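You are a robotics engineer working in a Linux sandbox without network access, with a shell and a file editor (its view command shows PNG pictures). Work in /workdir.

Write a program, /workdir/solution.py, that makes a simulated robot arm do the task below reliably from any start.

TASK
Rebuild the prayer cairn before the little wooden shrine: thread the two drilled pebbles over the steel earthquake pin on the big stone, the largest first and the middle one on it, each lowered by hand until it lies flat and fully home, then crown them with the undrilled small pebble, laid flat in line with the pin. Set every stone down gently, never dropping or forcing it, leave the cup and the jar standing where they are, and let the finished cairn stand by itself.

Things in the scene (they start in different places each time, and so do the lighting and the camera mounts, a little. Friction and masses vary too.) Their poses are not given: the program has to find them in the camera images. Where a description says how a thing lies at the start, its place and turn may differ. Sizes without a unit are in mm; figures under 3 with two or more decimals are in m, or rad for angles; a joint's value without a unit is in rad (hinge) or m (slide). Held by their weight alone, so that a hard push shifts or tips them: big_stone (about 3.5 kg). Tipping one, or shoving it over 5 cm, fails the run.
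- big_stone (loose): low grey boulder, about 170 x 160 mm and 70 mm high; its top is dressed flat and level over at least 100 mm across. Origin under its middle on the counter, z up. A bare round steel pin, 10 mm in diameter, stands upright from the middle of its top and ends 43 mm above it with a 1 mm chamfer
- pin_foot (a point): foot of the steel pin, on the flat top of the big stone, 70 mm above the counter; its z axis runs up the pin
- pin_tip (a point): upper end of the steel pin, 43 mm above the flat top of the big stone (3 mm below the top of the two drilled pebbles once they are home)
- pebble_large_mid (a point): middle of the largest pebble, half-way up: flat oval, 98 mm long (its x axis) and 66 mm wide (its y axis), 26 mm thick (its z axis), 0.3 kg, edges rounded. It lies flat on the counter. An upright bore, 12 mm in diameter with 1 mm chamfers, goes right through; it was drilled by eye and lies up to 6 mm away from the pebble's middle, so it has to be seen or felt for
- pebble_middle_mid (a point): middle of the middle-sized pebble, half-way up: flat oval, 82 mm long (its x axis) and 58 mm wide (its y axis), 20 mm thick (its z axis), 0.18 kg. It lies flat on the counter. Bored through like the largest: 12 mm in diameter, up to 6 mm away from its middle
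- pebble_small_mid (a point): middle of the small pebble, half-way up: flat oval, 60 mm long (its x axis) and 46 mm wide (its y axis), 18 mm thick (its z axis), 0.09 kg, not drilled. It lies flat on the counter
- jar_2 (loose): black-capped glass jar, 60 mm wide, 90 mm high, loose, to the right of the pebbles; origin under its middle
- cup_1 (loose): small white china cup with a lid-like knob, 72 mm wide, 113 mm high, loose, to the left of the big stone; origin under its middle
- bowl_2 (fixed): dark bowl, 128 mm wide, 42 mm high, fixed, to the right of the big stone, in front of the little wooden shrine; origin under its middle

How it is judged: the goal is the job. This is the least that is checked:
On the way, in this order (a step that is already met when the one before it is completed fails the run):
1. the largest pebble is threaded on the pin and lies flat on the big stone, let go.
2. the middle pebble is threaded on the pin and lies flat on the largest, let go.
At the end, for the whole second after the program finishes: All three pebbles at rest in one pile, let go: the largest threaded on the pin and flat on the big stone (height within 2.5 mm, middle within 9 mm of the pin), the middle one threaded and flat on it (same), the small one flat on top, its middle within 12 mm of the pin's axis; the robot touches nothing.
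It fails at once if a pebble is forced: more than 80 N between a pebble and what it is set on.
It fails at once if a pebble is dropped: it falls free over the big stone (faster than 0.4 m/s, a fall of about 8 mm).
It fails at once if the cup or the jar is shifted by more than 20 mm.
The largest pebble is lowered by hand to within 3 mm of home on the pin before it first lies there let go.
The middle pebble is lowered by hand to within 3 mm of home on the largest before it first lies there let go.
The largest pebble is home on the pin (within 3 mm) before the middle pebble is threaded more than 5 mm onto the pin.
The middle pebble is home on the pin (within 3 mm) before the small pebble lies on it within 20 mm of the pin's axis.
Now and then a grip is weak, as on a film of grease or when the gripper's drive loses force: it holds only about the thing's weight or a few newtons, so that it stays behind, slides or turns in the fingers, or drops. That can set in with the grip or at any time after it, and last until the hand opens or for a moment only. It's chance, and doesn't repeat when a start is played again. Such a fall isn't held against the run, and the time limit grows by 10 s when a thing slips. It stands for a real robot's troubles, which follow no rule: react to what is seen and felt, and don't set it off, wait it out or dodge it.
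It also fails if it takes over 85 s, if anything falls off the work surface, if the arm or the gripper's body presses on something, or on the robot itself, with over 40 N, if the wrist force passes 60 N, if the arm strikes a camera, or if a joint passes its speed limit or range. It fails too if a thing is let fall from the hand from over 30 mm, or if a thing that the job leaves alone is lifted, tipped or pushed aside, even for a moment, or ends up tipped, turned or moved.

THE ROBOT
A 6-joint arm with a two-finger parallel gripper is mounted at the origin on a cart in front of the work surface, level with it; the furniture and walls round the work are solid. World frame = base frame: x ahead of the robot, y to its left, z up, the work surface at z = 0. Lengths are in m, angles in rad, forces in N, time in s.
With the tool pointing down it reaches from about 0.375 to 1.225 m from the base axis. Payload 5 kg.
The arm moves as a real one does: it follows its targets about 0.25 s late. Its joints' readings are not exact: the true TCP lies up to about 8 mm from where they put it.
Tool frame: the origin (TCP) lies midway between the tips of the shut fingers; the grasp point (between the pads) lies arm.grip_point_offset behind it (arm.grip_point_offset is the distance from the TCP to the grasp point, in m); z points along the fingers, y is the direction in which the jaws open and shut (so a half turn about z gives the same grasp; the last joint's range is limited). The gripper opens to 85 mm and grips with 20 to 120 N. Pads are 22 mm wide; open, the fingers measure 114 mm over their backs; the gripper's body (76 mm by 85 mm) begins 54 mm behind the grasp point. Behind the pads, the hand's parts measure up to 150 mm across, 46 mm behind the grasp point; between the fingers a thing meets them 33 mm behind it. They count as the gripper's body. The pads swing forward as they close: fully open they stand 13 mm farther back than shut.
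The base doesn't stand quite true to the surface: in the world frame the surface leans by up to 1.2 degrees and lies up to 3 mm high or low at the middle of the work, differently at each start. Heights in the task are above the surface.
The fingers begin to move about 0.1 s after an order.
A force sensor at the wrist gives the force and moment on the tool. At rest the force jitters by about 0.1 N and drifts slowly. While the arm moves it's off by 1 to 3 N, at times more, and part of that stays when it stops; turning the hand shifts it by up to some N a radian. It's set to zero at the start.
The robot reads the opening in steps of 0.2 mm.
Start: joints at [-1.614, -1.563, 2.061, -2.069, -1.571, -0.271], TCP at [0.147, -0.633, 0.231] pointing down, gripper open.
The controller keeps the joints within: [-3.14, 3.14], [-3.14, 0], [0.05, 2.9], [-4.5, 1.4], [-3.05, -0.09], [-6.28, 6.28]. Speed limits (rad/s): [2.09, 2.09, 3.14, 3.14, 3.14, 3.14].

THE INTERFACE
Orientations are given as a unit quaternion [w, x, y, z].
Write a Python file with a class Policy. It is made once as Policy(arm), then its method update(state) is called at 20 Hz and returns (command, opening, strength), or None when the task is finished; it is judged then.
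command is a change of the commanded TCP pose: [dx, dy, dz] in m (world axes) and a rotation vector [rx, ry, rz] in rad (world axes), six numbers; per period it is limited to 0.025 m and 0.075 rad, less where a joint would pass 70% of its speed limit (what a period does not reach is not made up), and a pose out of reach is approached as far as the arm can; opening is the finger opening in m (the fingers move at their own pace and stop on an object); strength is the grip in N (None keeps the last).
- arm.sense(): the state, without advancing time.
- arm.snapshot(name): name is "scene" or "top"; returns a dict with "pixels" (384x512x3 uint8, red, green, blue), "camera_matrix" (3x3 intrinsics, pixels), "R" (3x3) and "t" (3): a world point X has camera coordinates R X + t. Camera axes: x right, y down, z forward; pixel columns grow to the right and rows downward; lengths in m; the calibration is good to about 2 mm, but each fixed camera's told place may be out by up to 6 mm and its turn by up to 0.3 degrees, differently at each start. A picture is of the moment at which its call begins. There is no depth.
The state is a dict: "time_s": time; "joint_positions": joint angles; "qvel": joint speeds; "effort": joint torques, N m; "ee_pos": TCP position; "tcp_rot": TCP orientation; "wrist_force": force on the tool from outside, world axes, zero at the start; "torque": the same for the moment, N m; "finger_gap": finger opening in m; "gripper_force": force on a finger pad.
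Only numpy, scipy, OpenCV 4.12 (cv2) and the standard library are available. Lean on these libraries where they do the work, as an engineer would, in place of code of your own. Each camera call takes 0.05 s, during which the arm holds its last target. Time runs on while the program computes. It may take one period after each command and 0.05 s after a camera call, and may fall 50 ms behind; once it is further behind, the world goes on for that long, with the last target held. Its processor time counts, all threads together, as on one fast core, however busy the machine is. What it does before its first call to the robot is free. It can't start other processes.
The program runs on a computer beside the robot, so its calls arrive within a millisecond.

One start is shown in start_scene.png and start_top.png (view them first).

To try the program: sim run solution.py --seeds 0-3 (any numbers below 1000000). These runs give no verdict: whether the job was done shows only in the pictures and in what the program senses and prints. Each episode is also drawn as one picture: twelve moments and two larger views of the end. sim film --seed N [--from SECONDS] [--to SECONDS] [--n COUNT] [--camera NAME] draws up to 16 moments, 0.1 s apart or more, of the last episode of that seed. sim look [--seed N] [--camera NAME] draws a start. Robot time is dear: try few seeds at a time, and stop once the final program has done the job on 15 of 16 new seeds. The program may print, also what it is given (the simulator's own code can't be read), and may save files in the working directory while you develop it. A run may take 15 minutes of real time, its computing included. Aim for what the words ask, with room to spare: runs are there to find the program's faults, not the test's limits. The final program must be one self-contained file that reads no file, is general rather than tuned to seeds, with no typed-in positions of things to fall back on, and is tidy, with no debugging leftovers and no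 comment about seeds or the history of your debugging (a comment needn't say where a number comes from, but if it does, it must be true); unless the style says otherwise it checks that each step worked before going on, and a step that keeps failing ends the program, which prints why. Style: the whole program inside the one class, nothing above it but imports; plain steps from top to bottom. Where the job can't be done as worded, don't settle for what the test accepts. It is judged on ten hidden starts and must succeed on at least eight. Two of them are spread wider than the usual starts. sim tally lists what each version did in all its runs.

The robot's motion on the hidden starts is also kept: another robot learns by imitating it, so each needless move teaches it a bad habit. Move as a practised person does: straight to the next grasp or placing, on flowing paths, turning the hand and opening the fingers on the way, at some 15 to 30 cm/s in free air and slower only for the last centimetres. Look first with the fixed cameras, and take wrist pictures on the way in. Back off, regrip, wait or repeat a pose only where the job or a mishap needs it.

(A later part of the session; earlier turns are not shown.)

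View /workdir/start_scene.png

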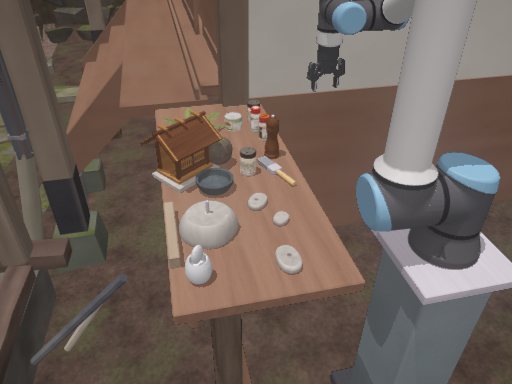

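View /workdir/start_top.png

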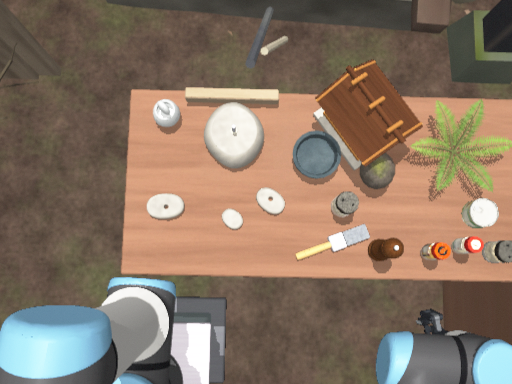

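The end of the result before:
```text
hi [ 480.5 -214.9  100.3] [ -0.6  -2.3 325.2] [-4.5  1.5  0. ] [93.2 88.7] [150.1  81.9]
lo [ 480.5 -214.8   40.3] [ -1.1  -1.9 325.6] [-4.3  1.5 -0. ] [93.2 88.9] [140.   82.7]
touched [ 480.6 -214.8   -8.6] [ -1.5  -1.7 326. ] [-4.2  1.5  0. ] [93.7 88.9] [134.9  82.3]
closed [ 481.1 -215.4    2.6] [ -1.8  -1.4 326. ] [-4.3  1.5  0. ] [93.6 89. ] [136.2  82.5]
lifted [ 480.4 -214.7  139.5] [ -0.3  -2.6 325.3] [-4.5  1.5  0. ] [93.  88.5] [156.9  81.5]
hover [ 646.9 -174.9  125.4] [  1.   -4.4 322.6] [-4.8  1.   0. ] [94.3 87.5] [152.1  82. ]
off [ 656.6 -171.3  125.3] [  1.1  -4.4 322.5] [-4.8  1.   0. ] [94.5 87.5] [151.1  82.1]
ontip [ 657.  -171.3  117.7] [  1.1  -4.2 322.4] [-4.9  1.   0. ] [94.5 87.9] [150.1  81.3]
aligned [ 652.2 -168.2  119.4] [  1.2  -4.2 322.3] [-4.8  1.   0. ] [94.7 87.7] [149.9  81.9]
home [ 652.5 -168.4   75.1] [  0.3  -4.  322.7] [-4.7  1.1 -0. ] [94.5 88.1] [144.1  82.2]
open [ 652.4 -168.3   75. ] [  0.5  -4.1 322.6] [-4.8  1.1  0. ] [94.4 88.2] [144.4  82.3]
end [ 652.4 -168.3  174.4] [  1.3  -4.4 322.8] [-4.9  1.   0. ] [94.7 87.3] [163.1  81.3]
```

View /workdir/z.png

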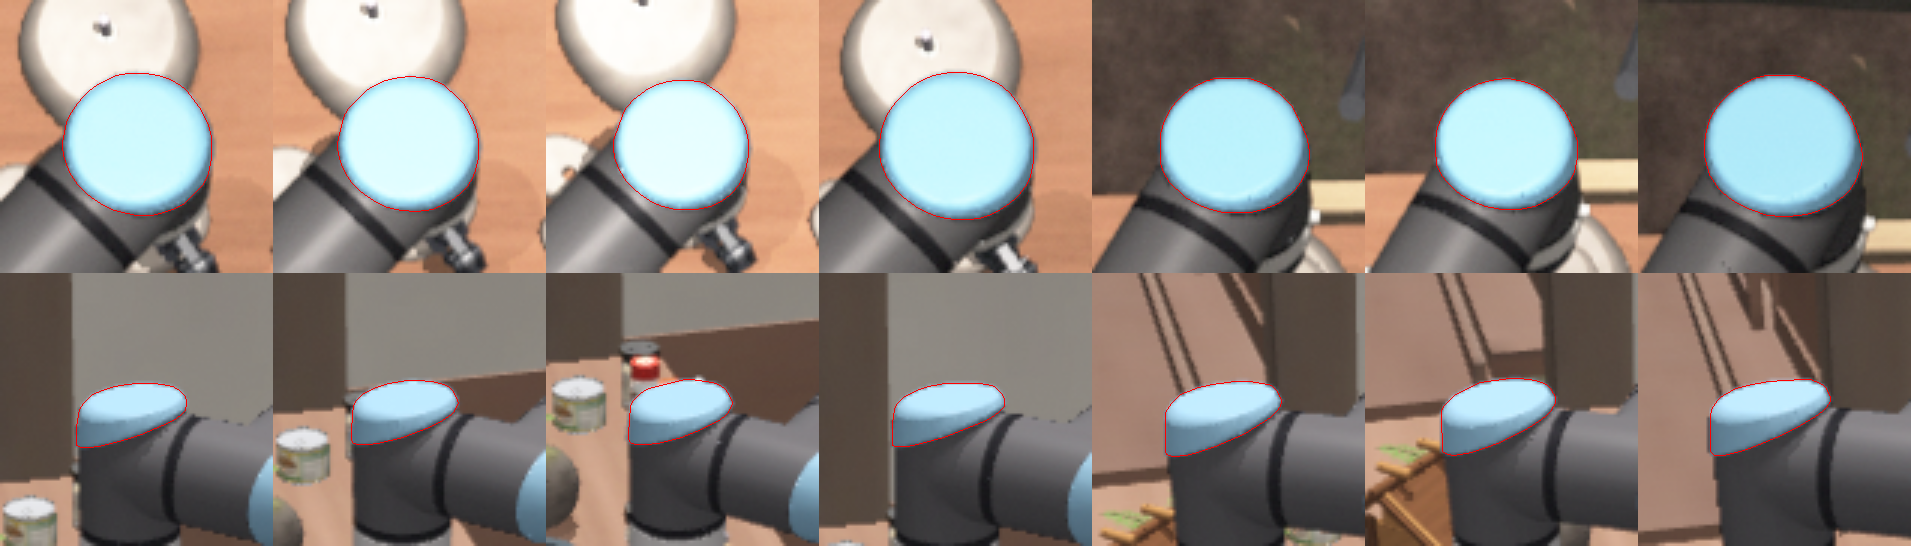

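```bash
cd /workdir; cat > v5.py <<'E'
from per import *
from ld import load
np.set_printoptions(precision=1,suppress=True,linewidth=200)
L,P=load('d/e1.pkl'); top0,sc0=P[0][3],P[1][3]; P=P[2:]
def cap(c,p):
    uv=np.round(project(c,p)); H=45
    x=cv2.resize(cv2.getRectSubPix(c['pixels'],(2*H+1,)*2,uv),None,fx=3,fy=3).astype(np.float32)
    m=((x[...,2]-x[...,0]>.08*x[...,2]+14)&(x[...,2]>90)).astype(np.uint8)
    K=[cv2.convexHull(k) for k in cv2.findContours(m,cv2.RETR_EXTERNAL,1)[0] if cv2.contourArea(k)>500]
    K=[(k[:,0]-1)/3-H+uv for k in K]
    return min(K,key=lambda k:np.linalg.norm(k.mean(0)-uv))
a=np.linspace(0,2*np.pi,48,endpoint=False); ring=np.c_[np.cos(a),np.sin(a)]
def model(st,m):
    q=st['joint_positions'][0]; rad=ring@[np.cos(q),np.sin(q)]
    return st['ee_pos']+np.vstack([np.c_[ring*m[0],0*a+m[5]],np.c_[ring*m[1],0*a+m[5]-m[2]-m[6]*rad],np.c_[ring*m[7],m[5]-m[3]-m[4]*rad]])
K=[(tag,st,c,cap(c,st['ee_pos']+.33*UP)) for tag,n,st,c in P]
def res(x):
    x=x*1e-3; r=[]
    for i,(tag,st,c,k) in enumerate(K):
        j=(i%2)+2*(i>=10); s=x[8+2*j:10+2*j]*500
        r.append((project(c,model(st,x[:8]))@ring.T).max(0)+ring@s-(k@ring.T).max(0))
    return np.r_[np.concatenate(r),x[8:]*20]
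r=least_squares(res,np.r_[38,44,6,20,12,338,0,44,np.zeros(8)]); print(r.x,np.std(r.fun)); m=r.x[:8]*1e-3
def cen(k):
    M=cv2.moments(cv2.convexHull(k.astype(np.float32))); return np.array([M['m10'],M['m01']])/M['m00']
for A,B in zip(K[::2],K[1::2]):
    p=A[1]['ee_pos']+.33*UP
    u=[project(c,p)+cen(k)-cen(project(c,model(st,m))) for _,st,c,k in (A,B)]
    X=tri(A[2],u[0],B[2],u[1]); print(A[0],(cast(A[2],u[0],X[2])-p)*1e3)
print(tri(top0,np.array([0,0])+np.unravel_index(0,(1,1)),sc0,[0,0]) if 0 else '')
d=pickle.load(open('d/g0_879.pkl','rb')); print('mill',tri(d['top'],[410.5,258.5],d['scene'],[264,113])*1e3)
ims=[]
for tag,n,st,c in P[11::2][:4]:
    uv=np.round(project(c,st['ee_pos']+.024*UP)); g=cv2.getRectSubPix(c['pixels'],(31,31),uv).astype(np.float32).mean(2)
    g=np.log(g); bh=cv2.morphologyEx(g,cv2.MORPH_BLACKHAT,np.ones((5,7)))
    ims.append(cv2.resize(np.vstack([np.exp(g),bh*800]).clip(0,255).astype(np.uint8),None,fx=12,fy=12,interpolation=0))
cv2.imwrite('z.png',np.hstack(ims))
E
python3 v5.py
```

View /workdir/z.png

```text
[ 31.8  43.6   3.3  23.8  19.7 336.8   6.4  46.3   0.6   3.8  -2.9  -3.1   3.2   3.9  -3.5  -2.5] 0.2683479677068163
hi [-3.9 -0.9  2. ]
lo [-4.3 -0.5  2.5]
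touched [-4.6 -0.3  2.8]
closed [-4.9  0.   2.8]
lifted [-3.5 -1.2  1.8]
hover [-3.9 -3.2  0.1]
off [-3.8 -3.3  0.1]
ontip [-4. -3. -0.]
aligned [-3.7 -3.  -0.2]
home [-4.4 -2.8  0.4]
open [-4.4 -2.8  0.3]
end [-3.6 -3.3  0.1]

mill [ 344.9 -586.4  167.8]
```

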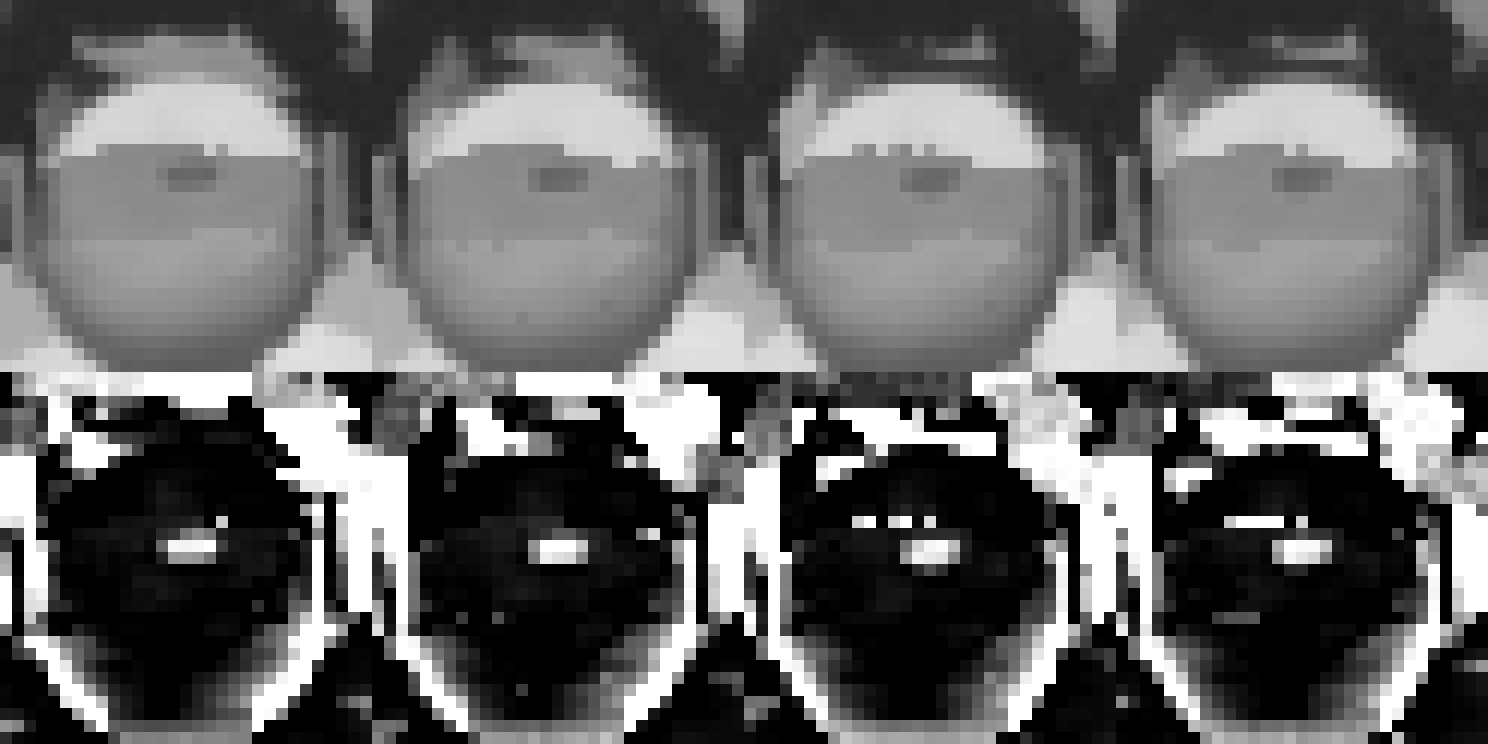

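```bash
cd /workdir; cat > solution.py <<'E'
from collections import deque
from types import SimpleNamespace

import cv2
import numpy as np
from scipy.optimize import least_squares
from scipy.spatial.transform import Rotation


class Policy:
    """Rebuilds the cairn: finds the stones, then picks, aligns and lowers each in turn.

    Things are located in the cameras' frame. The blue cap on the wrist, seen by both
    cameras, gives the local offset between that frame and the arm's readings.
    The steps are generators that yield one command per period.
    """

    class Mishap(Exception):
        """A step went wrong and may be tried again."""

    class GiveUp(Exception):
        """The job cannot go on."""

    DT = 0.05
    UP = np.array([0.0, 0.0, 1.0])
    PEBBLES = (  # name, length, width, thickness, drilled
        ("largest", 0.098, 0.066, 0.026, True),
        ("middle", 0.082, 0.058, 0.020, True),
        ("small", 0.060, 0.046, 0.018, False),
    )
    STONE_HEIGHT = 0.070
    PIN_LENGTH = 0.043
    BORE_DIP = 0.002  # seen from the side, a bore's dark patch lies this far below its mouth
    CAP_RINGS = (  # outline of the wrist cap: radius, height over the TCP, slant
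        (0.0318, 0.3400, 0.0),
        (0.0436, 0.3367, 0.0064),
        (0.0463, 0.3162, 0.0197),
    )
    TRAVEL_HEIGHT = 0.15
    TIP_CLEARANCE = 0.0045  # finger tips over the counter, once shut on a pebble
    FAST, SLOW, FEEL = 0.26, 0.025, 0.007  # m/s
    GRIP, EASY_GRIP = 60.0, 20.0

    def __init__(self, arm):
        self.arm = arm
        self.state = arm.sense()
        self.target = np.array(self.state["ee_pos"])
        self.target_rot = Rotation.from_quat(self.state["tcp_rot"], scalar_first=True)
        self.start_yaw = np.arctan2(*self.target_rot.as_matrix()[1::-1, 0])
        # Recent aims (x, y, z, yaw). Their mean is commanded, which blends the moves.
        self.aims = deque([np.r_[self.target, self.start_yaw]] * 6, maxlen=6)
        self.opening, self.strength = 0.085, self.GRIP
        self.held_gap = None
        self.offset = np.zeros(3)  # the TCP as the cameras see it, less its reading
        self.height_error = None  # counter height as felt, less its height as seen
        self.scene_shift = np.zeros(3)
        self.steps = self.build_cairn()

    def update(self, state):
        self.state = state
        try:
            return next(self.steps, None)
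        except self.GiveUp as reason:
            print(f"Stopped: {reason}")
            return None

    # ------------------------------------------------------------------ the job

    def build_cairn(self):
        pebbles = self.survey()
        seat = self.pin_tip[2] - self.PIN_LENGTH
        for pebble in pebbles:
            for _ in range(4):
                try:
                    yield from self.pick(pebble)
                    yield from self.carry(pebble)
                    if pebble.drilled:
                        yield from self.thread(pebble, seat)
                    else:
                        yield from self.crown(pebble, seat)
                    yield from self.let_go(pebble)
                    break
                except self.Mishap as mishap:
                    print(f"The {pebble.name} pebble: {mishap}")
                    if (yield from self.recover(pebble, seat)):
                        break
            else:
                raise self.GiveUp(f"the {pebble.name} pebble could not be placed")
            seat += pebble.thickness
        yield from self.move([*self.aim[:2], self.aim[2] + 0.06], self.FAST)
        yield from self.settle(0.004)
        print("The cairn is built.")

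    def survey(self):
        """Finds the pebbles, the pin and the counter's plane."""
        top, scene = self.picture("top"), self.picture("scene")
        top_mask, top_outlines = self.stone_outlines(top)
        scene_outlines = self.stone_outlines(scene)[1]
        pebbles, sightings = [], []
        for name, length, width, thickness, drilled in self.PEBBLES:
            pebble = SimpleNamespace(name=name, length=length, width=width, thickness=thickness, drilled=drilled)
            if not self.find_pebble(pebble, top, top_outlines, 0.0):
                raise self.GiveUp(f"the {name} pebble is not to be seen")
            pebbles.append(pebble)
            pixel = self.pebble_from_side(pebble, scene, scene_outlines)
            if pixel is not None:
                sightings.append((self.project(top, pebble.mid), pixel, thickness / 2))

        tip_height = self.STONE_HEIGHT + self.PIN_LENGTH
        tip_top = self.find_pin(top, np.r_[self.find_big_stone(top, top_mask), tip_height], 7)
        tip_scene = self.find_pin(scene, self.cast(top, tip_top, tip_height), 9)
        sightings.append((tip_top, tip_scene, tip_height))

        # Move the scene camera so that it agrees with the top one on average.
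        self.scene_shift = np.mean([self.cast(scene, b, h) - self.cast(top, a, h) for a, b, h in sightings], axis=0)
        scene.t = scene.t + scene.R @ self.scene_shift
        feet = np.array([self.triangulate(top, a, scene, b) - h * self.UP for a, b, h in sightings])
        self.plane = least_squares(lambda p: np.r_[feet[:, :2] @ p[:2] + p[2] - feet[:, 2], 0.04 * p[:2]], np.zeros(3)).x
        self.pin_tip = self.triangulate(top, tip_top, scene, tip_scene)
        self.pin_tip_from_side = self.cast(scene, tip_scene, self.pin_tip[2])
        self.facing = np.arctan2(*(self.eye(scene) - self.pin_tip)[1::-1])
        for pebble in pebbles:
            self.find_pebble(pebble, top, top_outlines, self.counter(pebble.mid))
        return pebbles

    def pick(self, pebble):
        """Comes in over the pebble, straddles its width and grips it."""
        self.opening = pebble.width + 0.015
        yaw = self.nearest_yaw(pebble.yaw)
        floor = pebble.mid[2] - pebble.thickness / 2
        over = np.r_[(pebble.mid - self.offset)[:2], self.TRAVEL_HEIGHT]
        yield from self.travel(over, yaw)
        yield from self.move(over - 0.05 * self.UP, 0.2)
        yield from self.sight_hand()

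        xy = (pebble.mid - self.offset)[:2]
        floor_reading = floor - self.offset[2] + (self.height_error or 0.0)
        touching = floor_reading - self.setback(self.opening)
        yield from self.move([*xy, touching + pebble.thickness + 0.025], 0.18)
        yield from self.move([*xy, touching + pebble.thickness + 0.005], 0.1)
        self.tare()
        if self.height_error is None:
            blocked = yield from self.descend(touching + 0.006, 0.05)
            if not blocked and (yield from self.descend(touching - 0.008, 0.006, 2.5)):
                self.height_error = self.tcp[2] - touching
                floor_reading += self.height_error
            else:
                raise self.Mishap("the fingers did not come down on the counter beside it")
        height = floor_reading - self.setback(pebble.width) + self.TIP_CLEARANCE
        if self.aim[2] < height:
            yield from self.move([*xy, height], 0.06)
        elif (yield from self.descend(height, 0.05)):
            raise self.Mishap("the fingers met something on the way down")
        yield from self.settle(0.0012)

        self.opening, self.strength = 0.0, self.GRIP
        yield from self.hold(0.35)
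        if abs(self.state["finger_gap"] - pebble.width + 0.002) > 0.005:
            raise self.Mishap("the fingers did not shut on its width")
        self.held_gap = self.state["finger_gap"]

        # The jaws centre the pebble across the hand; along the pads it stays where it lay.
        grasped = self.aim[:3] + self.offset
        along = self.heading(yaw).inv().apply(pebble.mid - grasped)[0]
        pebble.hold = self.heading(yaw - pebble.yaw).apply(pebble.bore) + [along, 0, floor - grasped[2]]
        pebble.grasp_pose = self.aim.copy()

    def carry(self, pebble):
        """Brings the pebble over the pin, a drilled one with its bore in the scene camera's view."""
        yaw = self.aim[3]
        if pebble.drilled:
            facing = self.nearest_yaw(self.facing)
            yaw = np.clip(yaw, facing - 0.25, facing + 0.25)
        over = self.pose_for(pebble, self.pin_tip, yaw)
        yield from self.travel(np.r_[over[:2], self.TRAVEL_HEIGHT], yaw)

    def thread(self, pebble, seat):
        """Lines the bore up with the pin and lowers the pebble until it is home."""
        yield from self.move(self.pose_for(pebble, self.pin_tip + 0.016 * self.UP), 0.08)
        yield from self.settle(0.012)
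        yield from self.sight_hand()
        self.sight_bore(pebble)
        on_tip = self.pose_for(pebble, self.pin_tip)
        yield from self.move(on_tip + 0.005 * self.UP, 0.04)

        probes = [(0, 0), (0, 0), (0, 0.004), (0, -0.004), (0.004, 0), (-0.004, 0)]
        self.tare()
        for probe in probes:
            if not (yield from self.descend(on_tip[2] - 0.006, self.FEEL, 7.0, comply=True)):
                break
            # The pebble rests on the tip, which gives its height exactly: look again.
            yield from self.hold(0.15)
            pebble.hold[2] = self.pin_tip[2] - self.offset[2] - self.contact_height
            self.sight_bore(pebble)
            on_tip = self.pose_for(pebble, self.pin_tip)
            yield from self.move(on_tip + np.r_[probe, 0.002], 0.03)
            yield from self.hold(0.2)
        else:
            raise self.Mishap("its bore did not find the pin")

        home = on_tip[2] - (self.pin_tip[2] - seat)
        yield from self.descend(home + 0.008, self.SLOW, 7.0, comply=True)
        yield from self.set_down(home)

    def crown(self, pebble, seat):
        """Lays the small pebble on top, in line with the pin."""
        spot = np.r_[self.pin_tip[:2], seat]
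        yield from self.move(self.pose_for(pebble, spot + 0.018 * self.UP), 0.08)
        yield from self.settle(0.012)
        yield from self.sight_hand()
        home = self.pose_for(pebble, spot)
        yield from self.move(home + 0.006 * self.UP, 0.04)
        self.tare()
        yield from self.set_down(home[2])

    def set_down(self, home):
        """Lowers the pebble until it is borne at its proper height."""
        for _ in range(4):
            if not (yield from self.descend(home - 0.007, self.FEEL, 7.0, comply=True)):
                raise self.Mishap("it met nothing where it should have come to rest")
            if self.contact_height < home + 0.003:
                return
            self.strength = self.EASY_GRIP  # lets a canted pebble swivel flat
            yield from self.hold(0.2)
        raise self.Mishap("it stuck before it was home")

    def let_go(self, pebble):
        yield from self.hold(0.1)
        self.held_gap = None
        self.opening = pebble.width + 0.015
        yield from self.hold(0.25)

    def recover(self, pebble, seat):
        """Frees the hand and finds the pebble again. True if it has come to lie in its place."""
        self.held_gap = None
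        self.opening = 0.085
        yield from self.hold(0.3)
        yield from self.travel(np.array([0.40, 0.22, self.TRAVEL_HEIGHT]), self.aim[3])
        yield from self.settle(0.02)
        top = self.picture("top")
        if not self.find_pebble(pebble, top, self.stone_outlines(top)[1], self.counter(pebble.mid)):
            raise self.GiveUp(f"the {pebble.name} pebble is not to be seen")
        return False

    # ------------------------------------------------------------------ motion

    @property
    def aim(self):
        return self.aims[-1]

    @property
    def tcp(self):
        return np.asarray(self.state["ee_pos"])

    def step(self, aim):
        """Commands one period's motion, and watches the grip."""
        if self.held_gap is not None and self.state["finger_gap"] < self.held_gap - 0.004:
            raise self.Mishap("it slipped from the fingers")
        self.aims.append(np.array(aim))
        *position, yaw = np.mean(self.aims, axis=0)
        rot = Rotation.from_euler("xz", [np.pi, yaw])
        command = np.r_[position - self.target, (rot * self.target_rot.inv()).as_rotvec()]
        self.target, self.target_rot = np.array(position), rot
        yield command, self.opening, self.strength

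    def hold(self, seconds):
        for _ in range(round(seconds / self.DT)):
            yield from self.step(self.aim)

    def settle(self, tolerance):
        for _ in range(30):
            if np.linalg.norm(self.tcp - self.aim[:3]) < tolerance:
                return
            yield from self.step(self.aim)

    def move(self, position, speed, yaw=None):
        start = self.aim
        end = np.r_[position, start[3] if yaw is None else yaw]
        seconds = max(np.linalg.norm((end - start)[:3]) / speed, abs(end[3] - start[3]) / 1.3)
        for aim in np.linspace(start, end, int(np.ceil(seconds / self.DT)) + 1)[1:]:
            yield from self.step(aim)

    def travel(self, goal, yaw):
        """Rises clear of everything and crosses to the goal, round the arm's base, turning on the way."""
        if self.aim[2] < self.TRAVEL_HEIGHT:
            yield from self.move([*self.aim[:2], self.TRAVEL_HEIGHT], 0.2)
        via = (self.aim[:3] + goal) / 2
        via[:2] *= max(1.0, 0.42 / np.linalg.norm(via[:2]))
        via[2] = self.aim[2]
        yield from self.move(via, self.FAST, (self.aim[3] + yaw) / 2)
        yield from self.move(goal, self.FAST, yaw)

    def tare(self):
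        self.force_zero = np.array(self.state["wrist_force"])

    def descend(self, height, speed, limit=5.0, comply=False):
        """Goes straight down to a height. True if the force limit stopped it first."""
        while self.aim[2] > height + 1e-6:
            force = self.state["wrist_force"] - self.force_zero
            if force[2] > limit:
                self.contact_height = self.tcp[2]
                stop = np.r_[self.target[:2], self.contact_height, self.aim[3]]
                recoil = stop + [0, 0, 0.002, 0]
                for aim in (recoil, stop):
                    self.aims.extend([aim] * self.aims.maxlen)
                    yield from self.step(aim)
                return True
            aim = self.aim.copy()
            aim[2] = max(height, aim[2] - speed * self.DT)
            if comply:
                give = np.r_[2.5e-5 * (force[:2] - np.clip(force[:2], -1.5, 1.5)), 0, 0]
                self.aims = deque((a + give for a in self.aims), self.aims.maxlen)
                aim += give
            yield from self.step(aim)
        return False

    def nearest_yaw(self, yaw):
        """The equivalent grasp direction that needs the least turn and spares the last joint."""
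        turns = yaw + np.pi * np.arange(-4, 5)
        turns = turns[abs(turns - self.start_yaw) < 4.0]
        return turns[np.argmin(abs(turns - self.aim[3]))]

    def heading(self, yaw):
        return Rotation.from_rotvec(yaw * self.UP)

    def pose_for(self, pebble, point, yaw=None):
        """The TCP reading at which the held pebble's underside, at its bore, is on a point."""
        return point - self.offset - self.heading(self.aim[3] if yaw is None else yaw).apply(pebble.hold)

    def setback(self, gap):
        """How far behind the TCP the finger tips stand at a given opening."""
        return 0.0572 - np.sqrt(0.0575**2 - (gap / 2 - 0.0055) ** 2)

    def counter(self, point):
        return self.plane @ [point[0], point[1], 1.0]

    # ------------------------------------------------------------------ camera geometry

    def picture(self, name):
        state = self.arm.sense()
        view = SimpleNamespace(**self.arm.snapshot(name), state=state)
        if name == "scene":
            view.t = view.t + view.R @ self.scene_shift
        return view

    def eye(self, view):
        return -view.R.T @ view.t

    def project(self, view, points):
        image = (points @ view.R.T + view.t) @ view.camera_matrix.T
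        return image[..., :2] / image[..., 2:]

    def cast(self, view, pixels, height):
        """Where the pixels' rays meet a level plane."""
        rays = np.insert(np.asarray(pixels, float), 2, 1.0, axis=-1) @ np.linalg.inv(view.camera_matrix).T @ view.R
        return self.eye(view) + rays * (height - self.eye(view)[2]) / rays[..., 2:]

    def triangulate(self, top, top_pixel, scene, scene_pixel):
        """The point on the top camera's ray that best agrees with the scene camera."""
        fit = least_squares(lambda z: self.project(scene, self.cast(top, top_pixel, z[0])) - scene_pixel, [0.1])
        return self.cast(top, top_pixel, fit.x[0])

    def circle(self, centre, radius):
        angles = np.linspace(0, 2 * np.pi, 32, endpoint=False)
        return centre + radius * np.c_[np.cos(angles), np.sin(angles), 0 * angles]

    def centroid(self, points):
        moments = cv2.moments(cv2.convexHull(points.astype(np.float32)))
        return np.array([moments["m10"], moments["m01"]]) / moments["m00"]

    def patch(self, image, centre, radius, zoom):
        crop = cv2.getRectSubPix(image, (2 * radius + 1,) * 2, tuple(map(float, centre)))
        return cv2.resize(crop.astype(np.float32), None, fx=zoom, fy=zoom)

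    def stencil(self, view, points, centre, radius, zoom):
        """The points' convex outline as a mask that matches a patch."""
        mask = np.zeros(((2 * radius + 1) * zoom,) * 2, np.uint8)
        corners = (self.project(view, np.vstack(points)) - centre + radius + 0.5) * zoom - 0.5
        cv2.fillConvexPoly(mask, cv2.convexHull((16 * corners).astype(np.int32)), 1, shift=4)
        return mask > 0

    def match(self, image, template, mask, zoom):
        """The template's best shift from the image's middle, in camera pixels, and its score."""
        template = cv2.blur(cv2.blur(template.astype(np.float32), (zoom, zoom)), (zoom, zoom))
        scores = cv2.matchTemplate(image, template, cv2.TM_CCOEFF_NORMED, mask=mask.astype(np.float32))
        _, score, _, place = cv2.minMaxLoc(np.where(abs(scores) <= 1, scores, 0))
        return (np.array(place) - (len(scores) - 1) / 2) / zoom, score

    # ------------------------------------------------------------------ seeing

    def stone_outlines(self, view):
        """Mask (three times enlarged) and outlines of what is grey against the reddish counter."""
        colour = view.pixels.astype(np.float32)
        grey = colour.mean(axis=2)
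        redness = (colour[..., 0] - colour[..., 2]) / (grey + 1)
        wood = np.median(redness[(redness > 0.35) & (grey > 110)])
        redness, grey = (cv2.resize(image, None, fx=3, fy=3) for image in (redness, grey))
        mask = ((redness < 0.58 * wood) & (grey > 55)).astype(np.uint8)
        mask = cv2.morphologyEx(mask, cv2.MORPH_OPEN, cv2.getStructuringElement(cv2.MORPH_ELLIPSE, (9, 9)))
        contours = cv2.findContours(mask, cv2.RETR_LIST, cv2.CHAIN_APPROX_NONE)[0]
        return mask, [(c[:, 0] - 1) / 3 for c in contours if 80 < len(c) < 600]

    def oval(self, view, outline, height):
        """The ellipse that an outline makes on a level plane; fill is 1 for a true ellipse."""
        m = cv2.moments((1000 * self.cast(view, outline, height)[:, :2]).astype(np.float32))
        spreads, axes = np.linalg.eigh(np.array([[m["mu20"], m["mu11"]], [m["mu11"], m["mu02"]]]) / m["m00"])
        width, length = 4 * np.sqrt(spreads)
        return SimpleNamespace(
            mid=np.array([m["m10"] / m["m00"] / 1000, m["m01"] / m["m00"] / 1000, height]),
            length=length / 1000,
            width=width / 1000,
            yaw=np.arctan2(axes[1, 1], axes[0, 1]),
            fill=m["m00"] / (np.pi * length * width / 4),
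        )

    def find_pebble(self, pebble, top, outlines, floor):
        """Sets the pebble's middle, direction and bore offset from the top view. False if not found."""
        found = []
        for outline in outlines:
            oval = self.oval(top, outline, floor + pebble.thickness / 2)
            misfit = np.hypot(oval.length - pebble.length, oval.width - pebble.width)
            if misfit > 0.007 or oval.fill < 0.985 or not 0.3 < np.linalg.norm(oval.mid) < 1.0:
                continue
            oval.bore = np.zeros(3)
            if pebble.drilled:
                mouth = self.find_bore(top, oval.mid + pebble.thickness / 2 * self.UP, 3)
                if mouth is None:
                    continue
                oval.bore = self.heading(-oval.yaw).apply(mouth - oval.mid) * [1, 1, 0]
            found.append((misfit, oval))
        if found:
            oval = min(found, key=lambda candidate: candidate[0])[1]
            pebble.mid, pebble.yaw, pebble.bore = oval.mid, oval.yaw, oval.bore
        return bool(found)

    def pebble_from_side(self, pebble, scene, outlines):
        """The pixel of the pebble's middle in the scene view, or None if it is partly hidden."""
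        for outline in outlines:
            oval = self.oval(scene, outline, pebble.mid[2])
            size = oval.length * oval.width / (pebble.length * pebble.width)
            if np.linalg.norm(oval.mid - pebble.mid) < 0.04 and oval.fill > 0.99 and 1.1 < size < 1.55:
                return self.project(scene, oval.mid)
        return None

    def find_big_stone(self, top, mask):
        """The middle of the widest bright grey thing within reach."""
        inset = cv2.distanceTransform(mask, cv2.DIST_L2, 5)[1::3, 1::3]
        rows, columns = np.nonzero((inset > 45) & (top.pixels[..., 0] > 140))
        places = self.cast(top, np.c_[columns, rows], self.STONE_HEIGHT / 2)
        ahead = (places[:, 0] > 0.35) & (np.linalg.norm(places, axis=1) < 1.0)
        if not ahead.any():
            raise self.GiveUp("the big stone is not to be seen")
        return places[np.argmax(inset[rows, columns] * ahead), :2]

    def find_pin(self, view, tip, reach):
        """The pixel of the pin's tip, near a guess: a dark shaft between a bright end and collar."""
        foot = tip - self.PIN_LENGTH * self.UP
        centre = np.round(self.project(view, (tip + foot) / 2))

        def draw(*circles):
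            return self.stencil(view, [self.circle(*c) for c in circles], centre, 11, 5)

        template = 0.35 * draw((foot, 0.008))
        template[draw((foot, 0.0047), (tip, 0.0047))] = -1.0
        template[draw((tip, 0.0047))] = 0.35
        mask = draw((foot, 0.009), (tip - 0.009 * self.UP, 0.009)) | draw((foot, 0.003), (tip, 0.003))
        shift, score = self.match(self.patch(view.pixels[..., 1], centre, 11 + reach, 5), template, mask, 5)
        if score < 0.4:
            raise self.GiveUp("the pin is not to be seen")
        return self.project(view, tip) + shift

    def find_bore(self, view, guess, reach):
        """The dark spot of a bore near a guess and at its height, or None."""
        centre = self.project(view, guess)
        whole = np.round(centre)
        image = self.patch(view.pixels[..., 2], whole, 5 + reach, 5)
        # The bore is darker than any shadow on the stone, so clipping wipes the shadows out.
        image = np.minimum(image, 1.28 * image[25:-25, 25:-25].min())
        spot, surround = (self.stencil(view, [self.circle(guess, r)], whole, 5, 5) for r in (0.005, 0.011))
        shift, score = self.match(image, -1.0 * spot, surround, 5)
        return self.cast(view, centre + shift, guess[2]) if score > 0.6 else None

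    def find_cap(self, view):
        """The pixel of a point on the tool's axis inside the wrist cap, and that point by the readings."""
        tcp, swing = np.asarray(view.state["ee_pos"]), view.state["joint_positions"][0]
        axis = -Rotation.from_quat(view.state["tcp_rot"], scalar_first=True).apply(self.UP)
        unit = self.circle(0, 1)
        outward = unit @ [np.cos(swing), np.sin(swing), 0]
        rings = [tcp + r * unit + np.outer(h - slant * outward, axis) for r, h, slant in self.CAP_RINGS]
        model = self.project(view, np.vstack(rings)).astype(np.float32)
        expected, area = self.centroid(model), cv2.contourArea(cv2.convexHull(model))
        red, _, blue = cv2.split(self.patch(view.pixels, np.round(expected), 45, 3))
        mask = ((blue - red > 0.08 * blue + 14) & (blue > 90)).astype(np.uint8)
        point = tcp + self.CAP_RINGS[1][1] * axis
        for contour in cv2.findContours(mask, cv2.RETR_EXTERNAL, cv2.CHAIN_APPROX_SIMPLE)[0]:
            if abs(cv2.contourArea(cv2.convexHull(contour)) / 9 / area - 1) < 0.12:
                shift = (self.centroid(contour) - 1) / 3 - 45 + np.round(expected) - expected
                if np.linalg.norm(shift) < 16:
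                    return self.project(view, point) + shift, point
        return None, point

    def sight_hand(self):
        """Updates the offset between cameras and readings, while the hand moves on."""
        top = self.picture("top")
        top_pixel, top_point = self.find_cap(top)
        yield from self.step(self.aim)
        self.scene = scene = self.picture("scene")
        scene_pixel, scene_point = self.find_cap(scene)
        if top_pixel is not None and scene_pixel is not None:
            scene.t, true_t = scene.t + scene.R @ (scene_point - top_point), scene.t
            self.offset = self.triangulate(top, top_pixel, scene, scene_pixel) - top_point
            scene.t = true_t

    def sight_bore(self, pebble):
        """Corrects where the bore lies in the hand by comparing it with the pin in the scene view."""
        scene = self.picture("scene")
        turn = self.heading(np.arctan2(*Rotation.from_quat(scene.state["tcp_rot"], scalar_first=True).as_matrix()[1::-1, 0]))
        guess = scene.state["ee_pos"] + self.offset + turn.apply(pebble.hold)
        guess += (pebble.thickness - self.BORE_DIP) * self.UP + self.pin_tip_from_side - self.pin_tip
        seen = self.find_bore(scene, guess, 3)
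        if seen is not None:
            pebble.hold += turn.inv().apply(seen - guess)
E
cat > wrap.txt <<'E'

import pickle, os, time
_P = Policy
class _Arm:
    def __init__(s, arm, f): s.a, s.f = arm, f
    def sense(s): return s.a.sense()
    def snapshot(s, n):
        st = s.a.sense(); c = s.a.snapshot(n); pickle.dump((s.p._where(), n, st, c), s.f); return c
class Policy(_P):
    def __init__(s, arm):
        s._f = open('d/tmp_%d_%d.pkl' % (os.getpid(), time.time() * 10 % 1e6), 'wb'); print('LOG', s._f.name)
        a = _Arm(arm, s._f); a.p = s; super().__init__(a); s._w = ''
        np.set_printoptions(precision=1, suppress=True, linewidth=200)
    def _where(s):
        import sys
        f, o = sys._getframe(), []
        while f:
            n = f.f_code.co_name
            if n == 'update': break
            if n[0] != '_' and n not in ('snapshot', 'picture', 'step', 'build_cairn') and (not o or o[-1] != n): o.append(n)
            f = f.f_back
        return '/'.join(o[::-1])
    def _p(s, *a): print('%.1f' % s.state['time_s'], *a)
    def step(s, aim):
        s._w = s._where(); yield from super().step(aim)
    def update(s, st):
        c = super().update(st)
        pickle.dump(dict(st, goal=s.target.copy(), tag=s._w), s._f); s._f.flush(); return c
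    def survey(s):
        r = super().survey(); s._p('shift', s.scene_shift * 1e3, 'plane', s.plane * 1e3, 'pin', s.pin_tip * 1e3, (s.pin_tip_from_side - s.pin_tip) * 1e3); return r
    def find_cap(s, v):
        r = super().find_cap(v)
        if r[0] is None: s._p('NO CAP')
        return r
    def pick(s, p):
        yield from super().pick(p); s._p('picked', p.name, 'off', s.offset * 1e3, 'herr %.1f gap %.1f' % (s.height_error * 1e3, s.held_gap * 1e3), 'hold', p.hold * 1e3)
    def sight_bore(s, p):
        h = p.hold.copy(); r = super().sight_bore(p); s._p('  bore', s.heading(s.aim[3]).apply(p.hold - h) * 1e3, 'off', s.offset * 1e3, 'hold z %.1f' % (p.hold[2] * 1e3)); s._xy = s.pose_for(p, s.pin_tip); return r
    def set_down(s, home, *a):
        yield from super().set_down(home, *a); s._p('  home err %.1f' % ((s.contact_height - home) * 1e3), 'complied', (s.aim[:2] - s._xy[:2]) * 1e3)
E
cat > go.sh <<'E'
cat solution.py wrap.txt $2 > dev.py; sim run dev.py --seeds $1 > last.txt
awk '/^seed [0-9]+:/{s=$2; sub(":","",s)} /LOG/{system("mv " $2 " d/s" s ".pkl"); next} !/printed:|drawn/{print} ' last.txt | sed 's/(forces smoothed.*limit)//'
E
bash go.sh 0-3
```

```text
seed 0: ran (1.4 s)
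  peaks : {'wrist_N': 0.02, 'joint_speed': 0.0}
    Stopped: the largest pebble is not to be seen
seed 1: ran (1.4 s)
  peaks : {'wrist_N': 0.03, 'joint_speed': 0.0}
    Stopped: the largest pebble is not to be seen
seed 2: ran (38.11 s, 0.06 s of it while the program computed)
  peaks : {'wrist_N': 24.11, 'joint_speed': 0.3}
    0.0 shift [-3.2 15.6  0. ] plane [ 0.2 30.3  7.2] pin [ 637.  -215.2  113.3] [-2.   1.4  0. ]
    6.4 picked largest off [ 2.   0.1 -8.2] herr -4.4 gap 63.8 hold [-4.   3.3  6.6]
    8.9   bore [0. 0. 0.] off [ 3.9 -0.7 -6. ] hold z 6.6
    10.2   bore [0. 0. 0.] off [ 3.9 -0.7 -6. ] hold z 2.5
    11.4   bore [-2.3 -4.3 -0. ] off [ 3.9 -0.7 -6. ] hold z 2.5
    15.7   home err 0.6 complied [0. 0.]
    19.6 picked middle off [ 4.  -1.1 -8.5] herr -4.4 gap 55.4 hold [-3.9  2.7  4.6]
    21.9   bore [-2.2 -3.4  0. ] off [ 4.  -0.8 -6. ] hold z 4.6
    25.3   home err 2.8 complied [0.  0.3]
    28.9 picked small off [ 3.8 -0.1 -4.5] herr -4.4 gap 42.9 hold [0.  0.  2.3]
    The small pebble: it stuck before it was home
    Stopped: the small pebble is not to be seen
seed 3: ran (34.8 s, 0.05 s of it while the program computed)
  peaks : {'wrist_N': 26.12, 'joint_speed': 0.41}
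    0.0 shift [3.6 6.5 0. ] plane [17.7  4.3 -7.7] pin [ 626.  -225.5  115.5] [-0.8  0.6  0. ]
    5.4 picked largest off [-1.  -3.2 -0.6] herr 1.8 gap 63.8 hold [-2.9  2.7  0.4]
    7.7   bore [0. 0. 0.] off [-2.  -4.8 -0.9] hold z 0.4
    12.2   home err 1.8 complied [1.1 1. ]
    16.1 picked middle off [-1.5 -4.  -0.9] herr 1.8 gap 55.4 hold [-2.9  3.1 -1.6]
    18.3   bore [0. 0. 0.] off [-2.  -4.8 -0.9] hold z -1.6
    19.7   bore [0. 0. 0.] off [-2.  -4.8 -0.9] hold z -4.1
    21.0   bore [0. 0. 0.] off [-2.  -4.8 -0.9] hold z -4.0
    22.2   bore [0. 0. 0.] off [-2.  -4.8 -0.9] hold z -4.1
    25.5   home err 0.5 complied [0.5 4. ]
    29.0 picked small off [-1.8 -4.7 -0.8] herr 1.8 gap 42.7 hold [ 0.   0.  -3.9]
    32.4   home err 2.3 complied [2.6 3.3]
    The cairn is built.
4 run
```

```bash
cd /workdir; cat > v6.py <<'E'
import sys,cv2,numpy as np
from per import project,UP
from ld import load
ims=[]
for s in sys.argv[1:]:
    L,P=load(f'd/s{s}.pkl')
    for tag,n,st,c in P:
        if n=='scene' and ('bore' in tag or 'crown' in tag):
            im=cv2.resize(cv2.getRectSubPix(c['pixels'],(47,51),np.round(project(c,st['ee_pos']+.015*UP)))[...,::-1],None,fx=6,fy=6,interpolation=0)
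            cv2.putText(im,'%s %.1f'%(s,st['time_s']),(3,15),0,.6,(0,0,255),2); ims.append(im)
ims+=[ims[0]*0]*(-len(ims)%7)
cv2.imwrite('z.png',np.vstack([np.hstack(ims[i:i+7]) for i in range(0,len(ims),7)]))
E
python3 v6.py 2 3
cat > v7.py <<'E'
import sys,numpy as np
from ld import load
np.set_printoptions(precision=1,suppress=True,linewidth=200)
L,P=load(f'd/s{sys.argv[1]}.pkl'); a,b=float(sys.argv[2]),float(sys.argv[3]); k=int(sys.argv[4]) if len(sys.argv)>4 else 1
for l in [l for l in L if a<=l['time_s']<=b][::k]: print('%.2f'%l['time_s'],l['tag'],l['ee_pos']*1e3,(l['goal']-l['ee_pos'])*1e3,l['wrist_force'],l['torque']*1e2,'%.1f %.0f'%(l['finger_gap']*1e3,l['gripper_force']))
E
python3 v7.py 2 24.6 25.6; python3 v7.py 2 31 34.5 2
```

View /workdir/z.png

```text
24.61 thread/set_down/descend [ 632.8 -214.8  104.3] [ 0.2 -0.2 -1.9] [-0.   1.4 -1.2] [53.5  2.6  1. ] 55.4 64
24.66 thread/set_down/descend [ 632.9 -214.8  103.9] [ 0.2 -0.2 -1.9] [-0.   1.3 -1. ] [54.   1.7  0.1] 55.4 64
24.71 thread/set_down/descend [ 632.9 -214.8  103.5] [ 0.2 -0.2 -1.9] [-0.3  1.2 -1.1] [54.3  1.4  0.8] 55.4 64
24.76 thread/set_down/descend [ 632.9 -214.8  103.2] [ 0.2 -0.2 -1.8] [-0.2  1.5 -1.2] [55.1  0.8  0.6] 55.4 64
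24.81 thread/set_down/descend [ 632.9 -214.8  102.8] [ 0.2 -0.2 -1.8] [-0.2  1.5 -1.2] [55.2  1.7 -0.1] 55.4 64
24.86 thread/set_down/descend [ 632.9 -214.8  102.5] [ 0.2 -0.2 -1.8] [-0.2  1.4 -0.9] [55.8  0.7  0.6] 55.4 64
24.91 thread/set_down/descend [ 632.9 -214.8  102.1] [ 0.2 -0.2 -1.8] [-0.   1.6 -1. ] [56.9 -0.2  0.3] 55.4 64
24.96 thread/set_down/descend [ 632.9 -214.8  101.8] [ 0.2 -0.2 -1.8] [ 0.1  1.6 -1.2] [57.9 -0.6  0.7] 55.4 64
25.01 thread/set_down/descend [ 632.9 -214.8  101.4] [ 0.2 -0.2 -1.8] [-0.   1.7 -1. ] [58.8 -0.5  1.5] 55.4 64
25.06 thread/set_down/descend [ 632.9 -214.8  101.1] [ 0.2 -0.2 -1.8] [-0.1  1.6 -1.3] [56.8 -2.2  0.5] 55.4 64
25.11 thread/set_down/descend [ 632.9 -214.7  100.7] [ 0.1 -0.2 -1.8] [ 0.1  1.7 -1.4] [58.5 -2.   0.4] 55.4 64
25.16 thread/set_down/descend [ 632.9 -214.8  100.5] [ 0.1 -0.2  2. ] [-6.2  5.3 11.7] [157.2 172.9  -1.4] 55.4 65
25.21 thread/set_down/descend [ 633.  -214.8  100.4] [ 0.  -0.1  0.1] [-10.8   7.8  20.2] [222.7 307.3  -2.6] 55.4 66
25.26 let_go/hold [ 633.  -214.8  100.5] [-0.  -0.1  0.1] [-10.2   7.4  17.8] [209.2 293.8  -3.2] 55.4 66
25.31 let_go/hold [ 633.  -214.8  100.6] [ 0.  -0.1 -0.1] [-4.2  3.6  5.8] [107.3 112.9   0.7] 55.4 64
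25.36 let_go/hold [ 633.  -214.8  100.6] [ 0.  -0.2 -0.1] [-3.2  3.1  4.5] [93.3 81.7  0.9] 55.4 64
25.41 let_go/hold [ 633.  -214.8  100.6] [ 0.  -0.2 -0.1] [-3.   3.   4.4] [92.5 74.6  0.8] 55.4 64
25.46 let_go/hold [ 633.  -214.8  100.6] [ 0.1 -0.2 -0.1] [-2.9  3.   4.5] [92.4 75.   2. ] 55.4 64
25.51 let_go/hold [ 632.9 -214.8  100.5] [ 0.1 -0.2  0.1] [-0.2 -0.3  0.4] [ 2.3 -1.4  1.2] 61.2 0
25.56 let_go/hold [ 633.  -214.9  100.5] [ 0.  -0.1  0. ] [ 0.1 -0.6  0.2] [ 0.9 -2.2  0.6] 68.4 0
31.06 crown/move [ 631.9 -213.7  138.2] [ 1.3 -1.3 -2.5] [ 0.4  0.3 -1. ] [-0.6 -4.3 -0.1] 42.7 61
31.16 crown/move [ 632.6 -214.4  137.1] [ 0.6 -0.5 -3.6] [ 0.2  0.3 -0.9] [ 0.2 -2.7  0.1] 42.7 61
31.26 crown/move [ 632.9 -214.7  136.2] [ 0.2 -0.1 -5.8] [ 0.2  0.3 -0.9] [ 0.7 -2.7 -0.2] 42.7 61
31.36 crown/set_down/descend [ 633.  -214.8  134.6] [ 0.   0.1 -7.1] [ 0.3  0.1 -0.8] [ 1.2 -2.2 -0.1] 42.7 61
31.46 crown/set_down/descend [ 633.1 -214.8  132.3] [-0.   0.1 -6.7] [ 0.3  0.3 -0.8] [ 0.8 -2.4 -0.1] 42.7 61
31.56 crown/set_down/descend [ 633.  -214.7  129.8] [ 0.   0.1 -5.1] [-0.1  0.4 -1.2] [ 1.9 -2.5 -1.2] 42.7 61
31.66 crown/set_down/descend [ 633.  -214.7  127.6] [ 0.  -0.  -3.6] [ 0.2  0.3 -0.3] [ 1.  -1.  -0.9] 42.7 61
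31.76 crown/set_down/descend [ 633.  -214.6  126. ] [ 0.1 -0.  -2.7] [ 0.1  0.3 -0.9] [ 1.6 -2.5 -1. ] 42.7 61
31.86 crown/set_down/descend [ 632.9 -214.6  124.9] [ 0.1 -0.  -2.3] [ 0.2  0.7 -0.9] [ 0.3 -1.6 -0. ] 42.7 61
31.96 crown/set_down/descend [ 633.1 -214.7  124.2] [-0.  0.  2.] [-3.   2.6  9.2] [45.8 88.1 -3.9] 42.7 62
32.06 crown/set_down/hold [ 633.4 -214.9  124.2] [-0.4  0.3  0. ] [-3.5  2.9 11.6] [ 52.7 104.1  -3.4] 42.7 62
32.16 crown/set_down/hold [ 633.3 -214.9  124.3] [-0.2  0.2 -0.1] [0.8 0.1 1.5] [-15.  -21.1   0.8] 42.7 61
32.26 crown/set_down/descend [ 633.2 -214.8  124.3] [-0.2  0.1 -0.2] [0.6 0.2 1.1] [-12.2 -19.5   0.5] 42.7 61
32.36 crown/set_down/descend [ 633.1 -214.8  124.3] [-0.1  0.1 -0.5] [0.6 0.1 1. ] [-11.7 -17.5  -0.2] 42.7 61
32.46 crown/set_down/descend [ 633.2 -214.8  124.3] [-0.1  0.1 -1. ] [0.  0.5 2.2] [-4.7 -2.2  0.8] 42.7 61
32.56 crown/set_down/descend [ 633.2 -214.8  124.2] [-0.2  0.1  2. ] [-2.2  1.7  6.7] [29.  64.9 -1.4] 42.7 62
32.66 crown/set_down/hold [ 633.3 -214.9  124.2] [-0.2  0.2  0. ] [-2.3  1.8  7.2] [34.6 71.3 -3.8] 42.7 62
32.76 crown/set_down/hold [ 633.1 -214.7  124.4] [-0.1  0.1 -0.1] [0.1 0.2 0.3] [ -5.8 -10.3   0.1] 42.7 61
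32.86 crown/set_down/descend [ 633.1 -214.7  124.3] [-0.1  0.  -0.2] [0.3 0.2 0.4] [ -6.3 -12.1  -0.7] 42.7 61
32.96 crown/set_down/descend [ 633.1 -214.7  124.3] [-0.1  0.  -0.5] [0.  0.2 0.8] [-3.6 -6.8 -0.6] 42.7 61
33.06 crown/set_down/descend [ 633.1 -214.7  124.3] [-0.1  0.  -0.9] [-0.7  0.7  2.7] [ 9.  17.7 -1.4] 42.7 61
33.16 crown/set_down/descend [ 633.1 -214.8  124.2] [-0.1  0.1  2. ] [-2.3  1.6  6.5] [31.7 65.9 -3.6] 42.7 62
33.26 crown/set_down/hold [ 633.3 -214.8  124.2] [-0.2  0.2 -0. ] [-2.1  1.6  6.6] [30.5 59.  -2.5] 42.7 62
33.36 crown/set_down/hold [ 633.1 -214.7  124.4] [-0.1  0.  -0.1] [0.2 0.2 0. ] [-4.5 -8.6  0.2] 42.7 61
33.46 crown/set_down/descend [ 633.1 -214.7  124.4] [-0.   0.  -0.2] [0.2 0.3 0.4] [ -4.9 -10.1  -0.6] 42.7 61
33.56 crown/set_down/descend [ 633.1 -214.7  124.3] [-0.   0.  -0.4] [0.2 0.4 0.8] [-1.7 -3.4  0.3] 42.7 61
33.66 crown/set_down/descend [ 633.1 -214.7  124.3] [-0.1  0.  -0.9] [-0.7  0.8  2.6] [10.4 21.  -2.3] 42.7 61
33.76 crown/set_down/descend [ 633.1 -214.8  124.2] [-0.1  0.1  2. ] [-2.3  1.5  6.5] [31.6 65.5 -3.2] 42.7 62
33.86 crown/set_down/hold [ 633.2 -214.8  124.3] [-0.2  0.2 -0. ] [-2.1  1.6  6.4] [32.2 59.7 -3. ] 42.7 62
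33.96 crown/set_down/hold [ 633.1 -214.7  124.4] [-0.1  0.  -0.1] [ 0.2 -0.1 -0.1] [-5.3 -9.4  0.8] 42.7 61
34.06 recover/hold [ 633.  -214.7  124.4] [-0.   0.  -0.1] [ 0.4 -0.   0.3] [ -4.6 -10.5   0.3] 42.7 61
34.16 recover/hold [ 633.  -214.7  124.3] [-0.   0.  -0.1] [0.1 0.2 0.4] [-1.5 -4.7 -0.9] 42.7 61
34.26 recover/hold [ 633.  -214.7  124.3] [ 0. -0. -0.] [0.1 0.3 0. ] [ 1.5 -0.9 -1.1] 55.9 0
34.36 recover/travel/move [ 633.  -214.7  124.3] [ 0.  -0.   1.4] [ 0.1  0.2 -0. ] [ 1.7 -2.2 -0.6] 70.2 0
34.46 recover/travel/move [ 633.  -214.7  124.3] [ 0.  -0.   8.5] [ 0.1  0.1 -0.1] [ 0.9 -1.2 -0.4] 83.4 0
```

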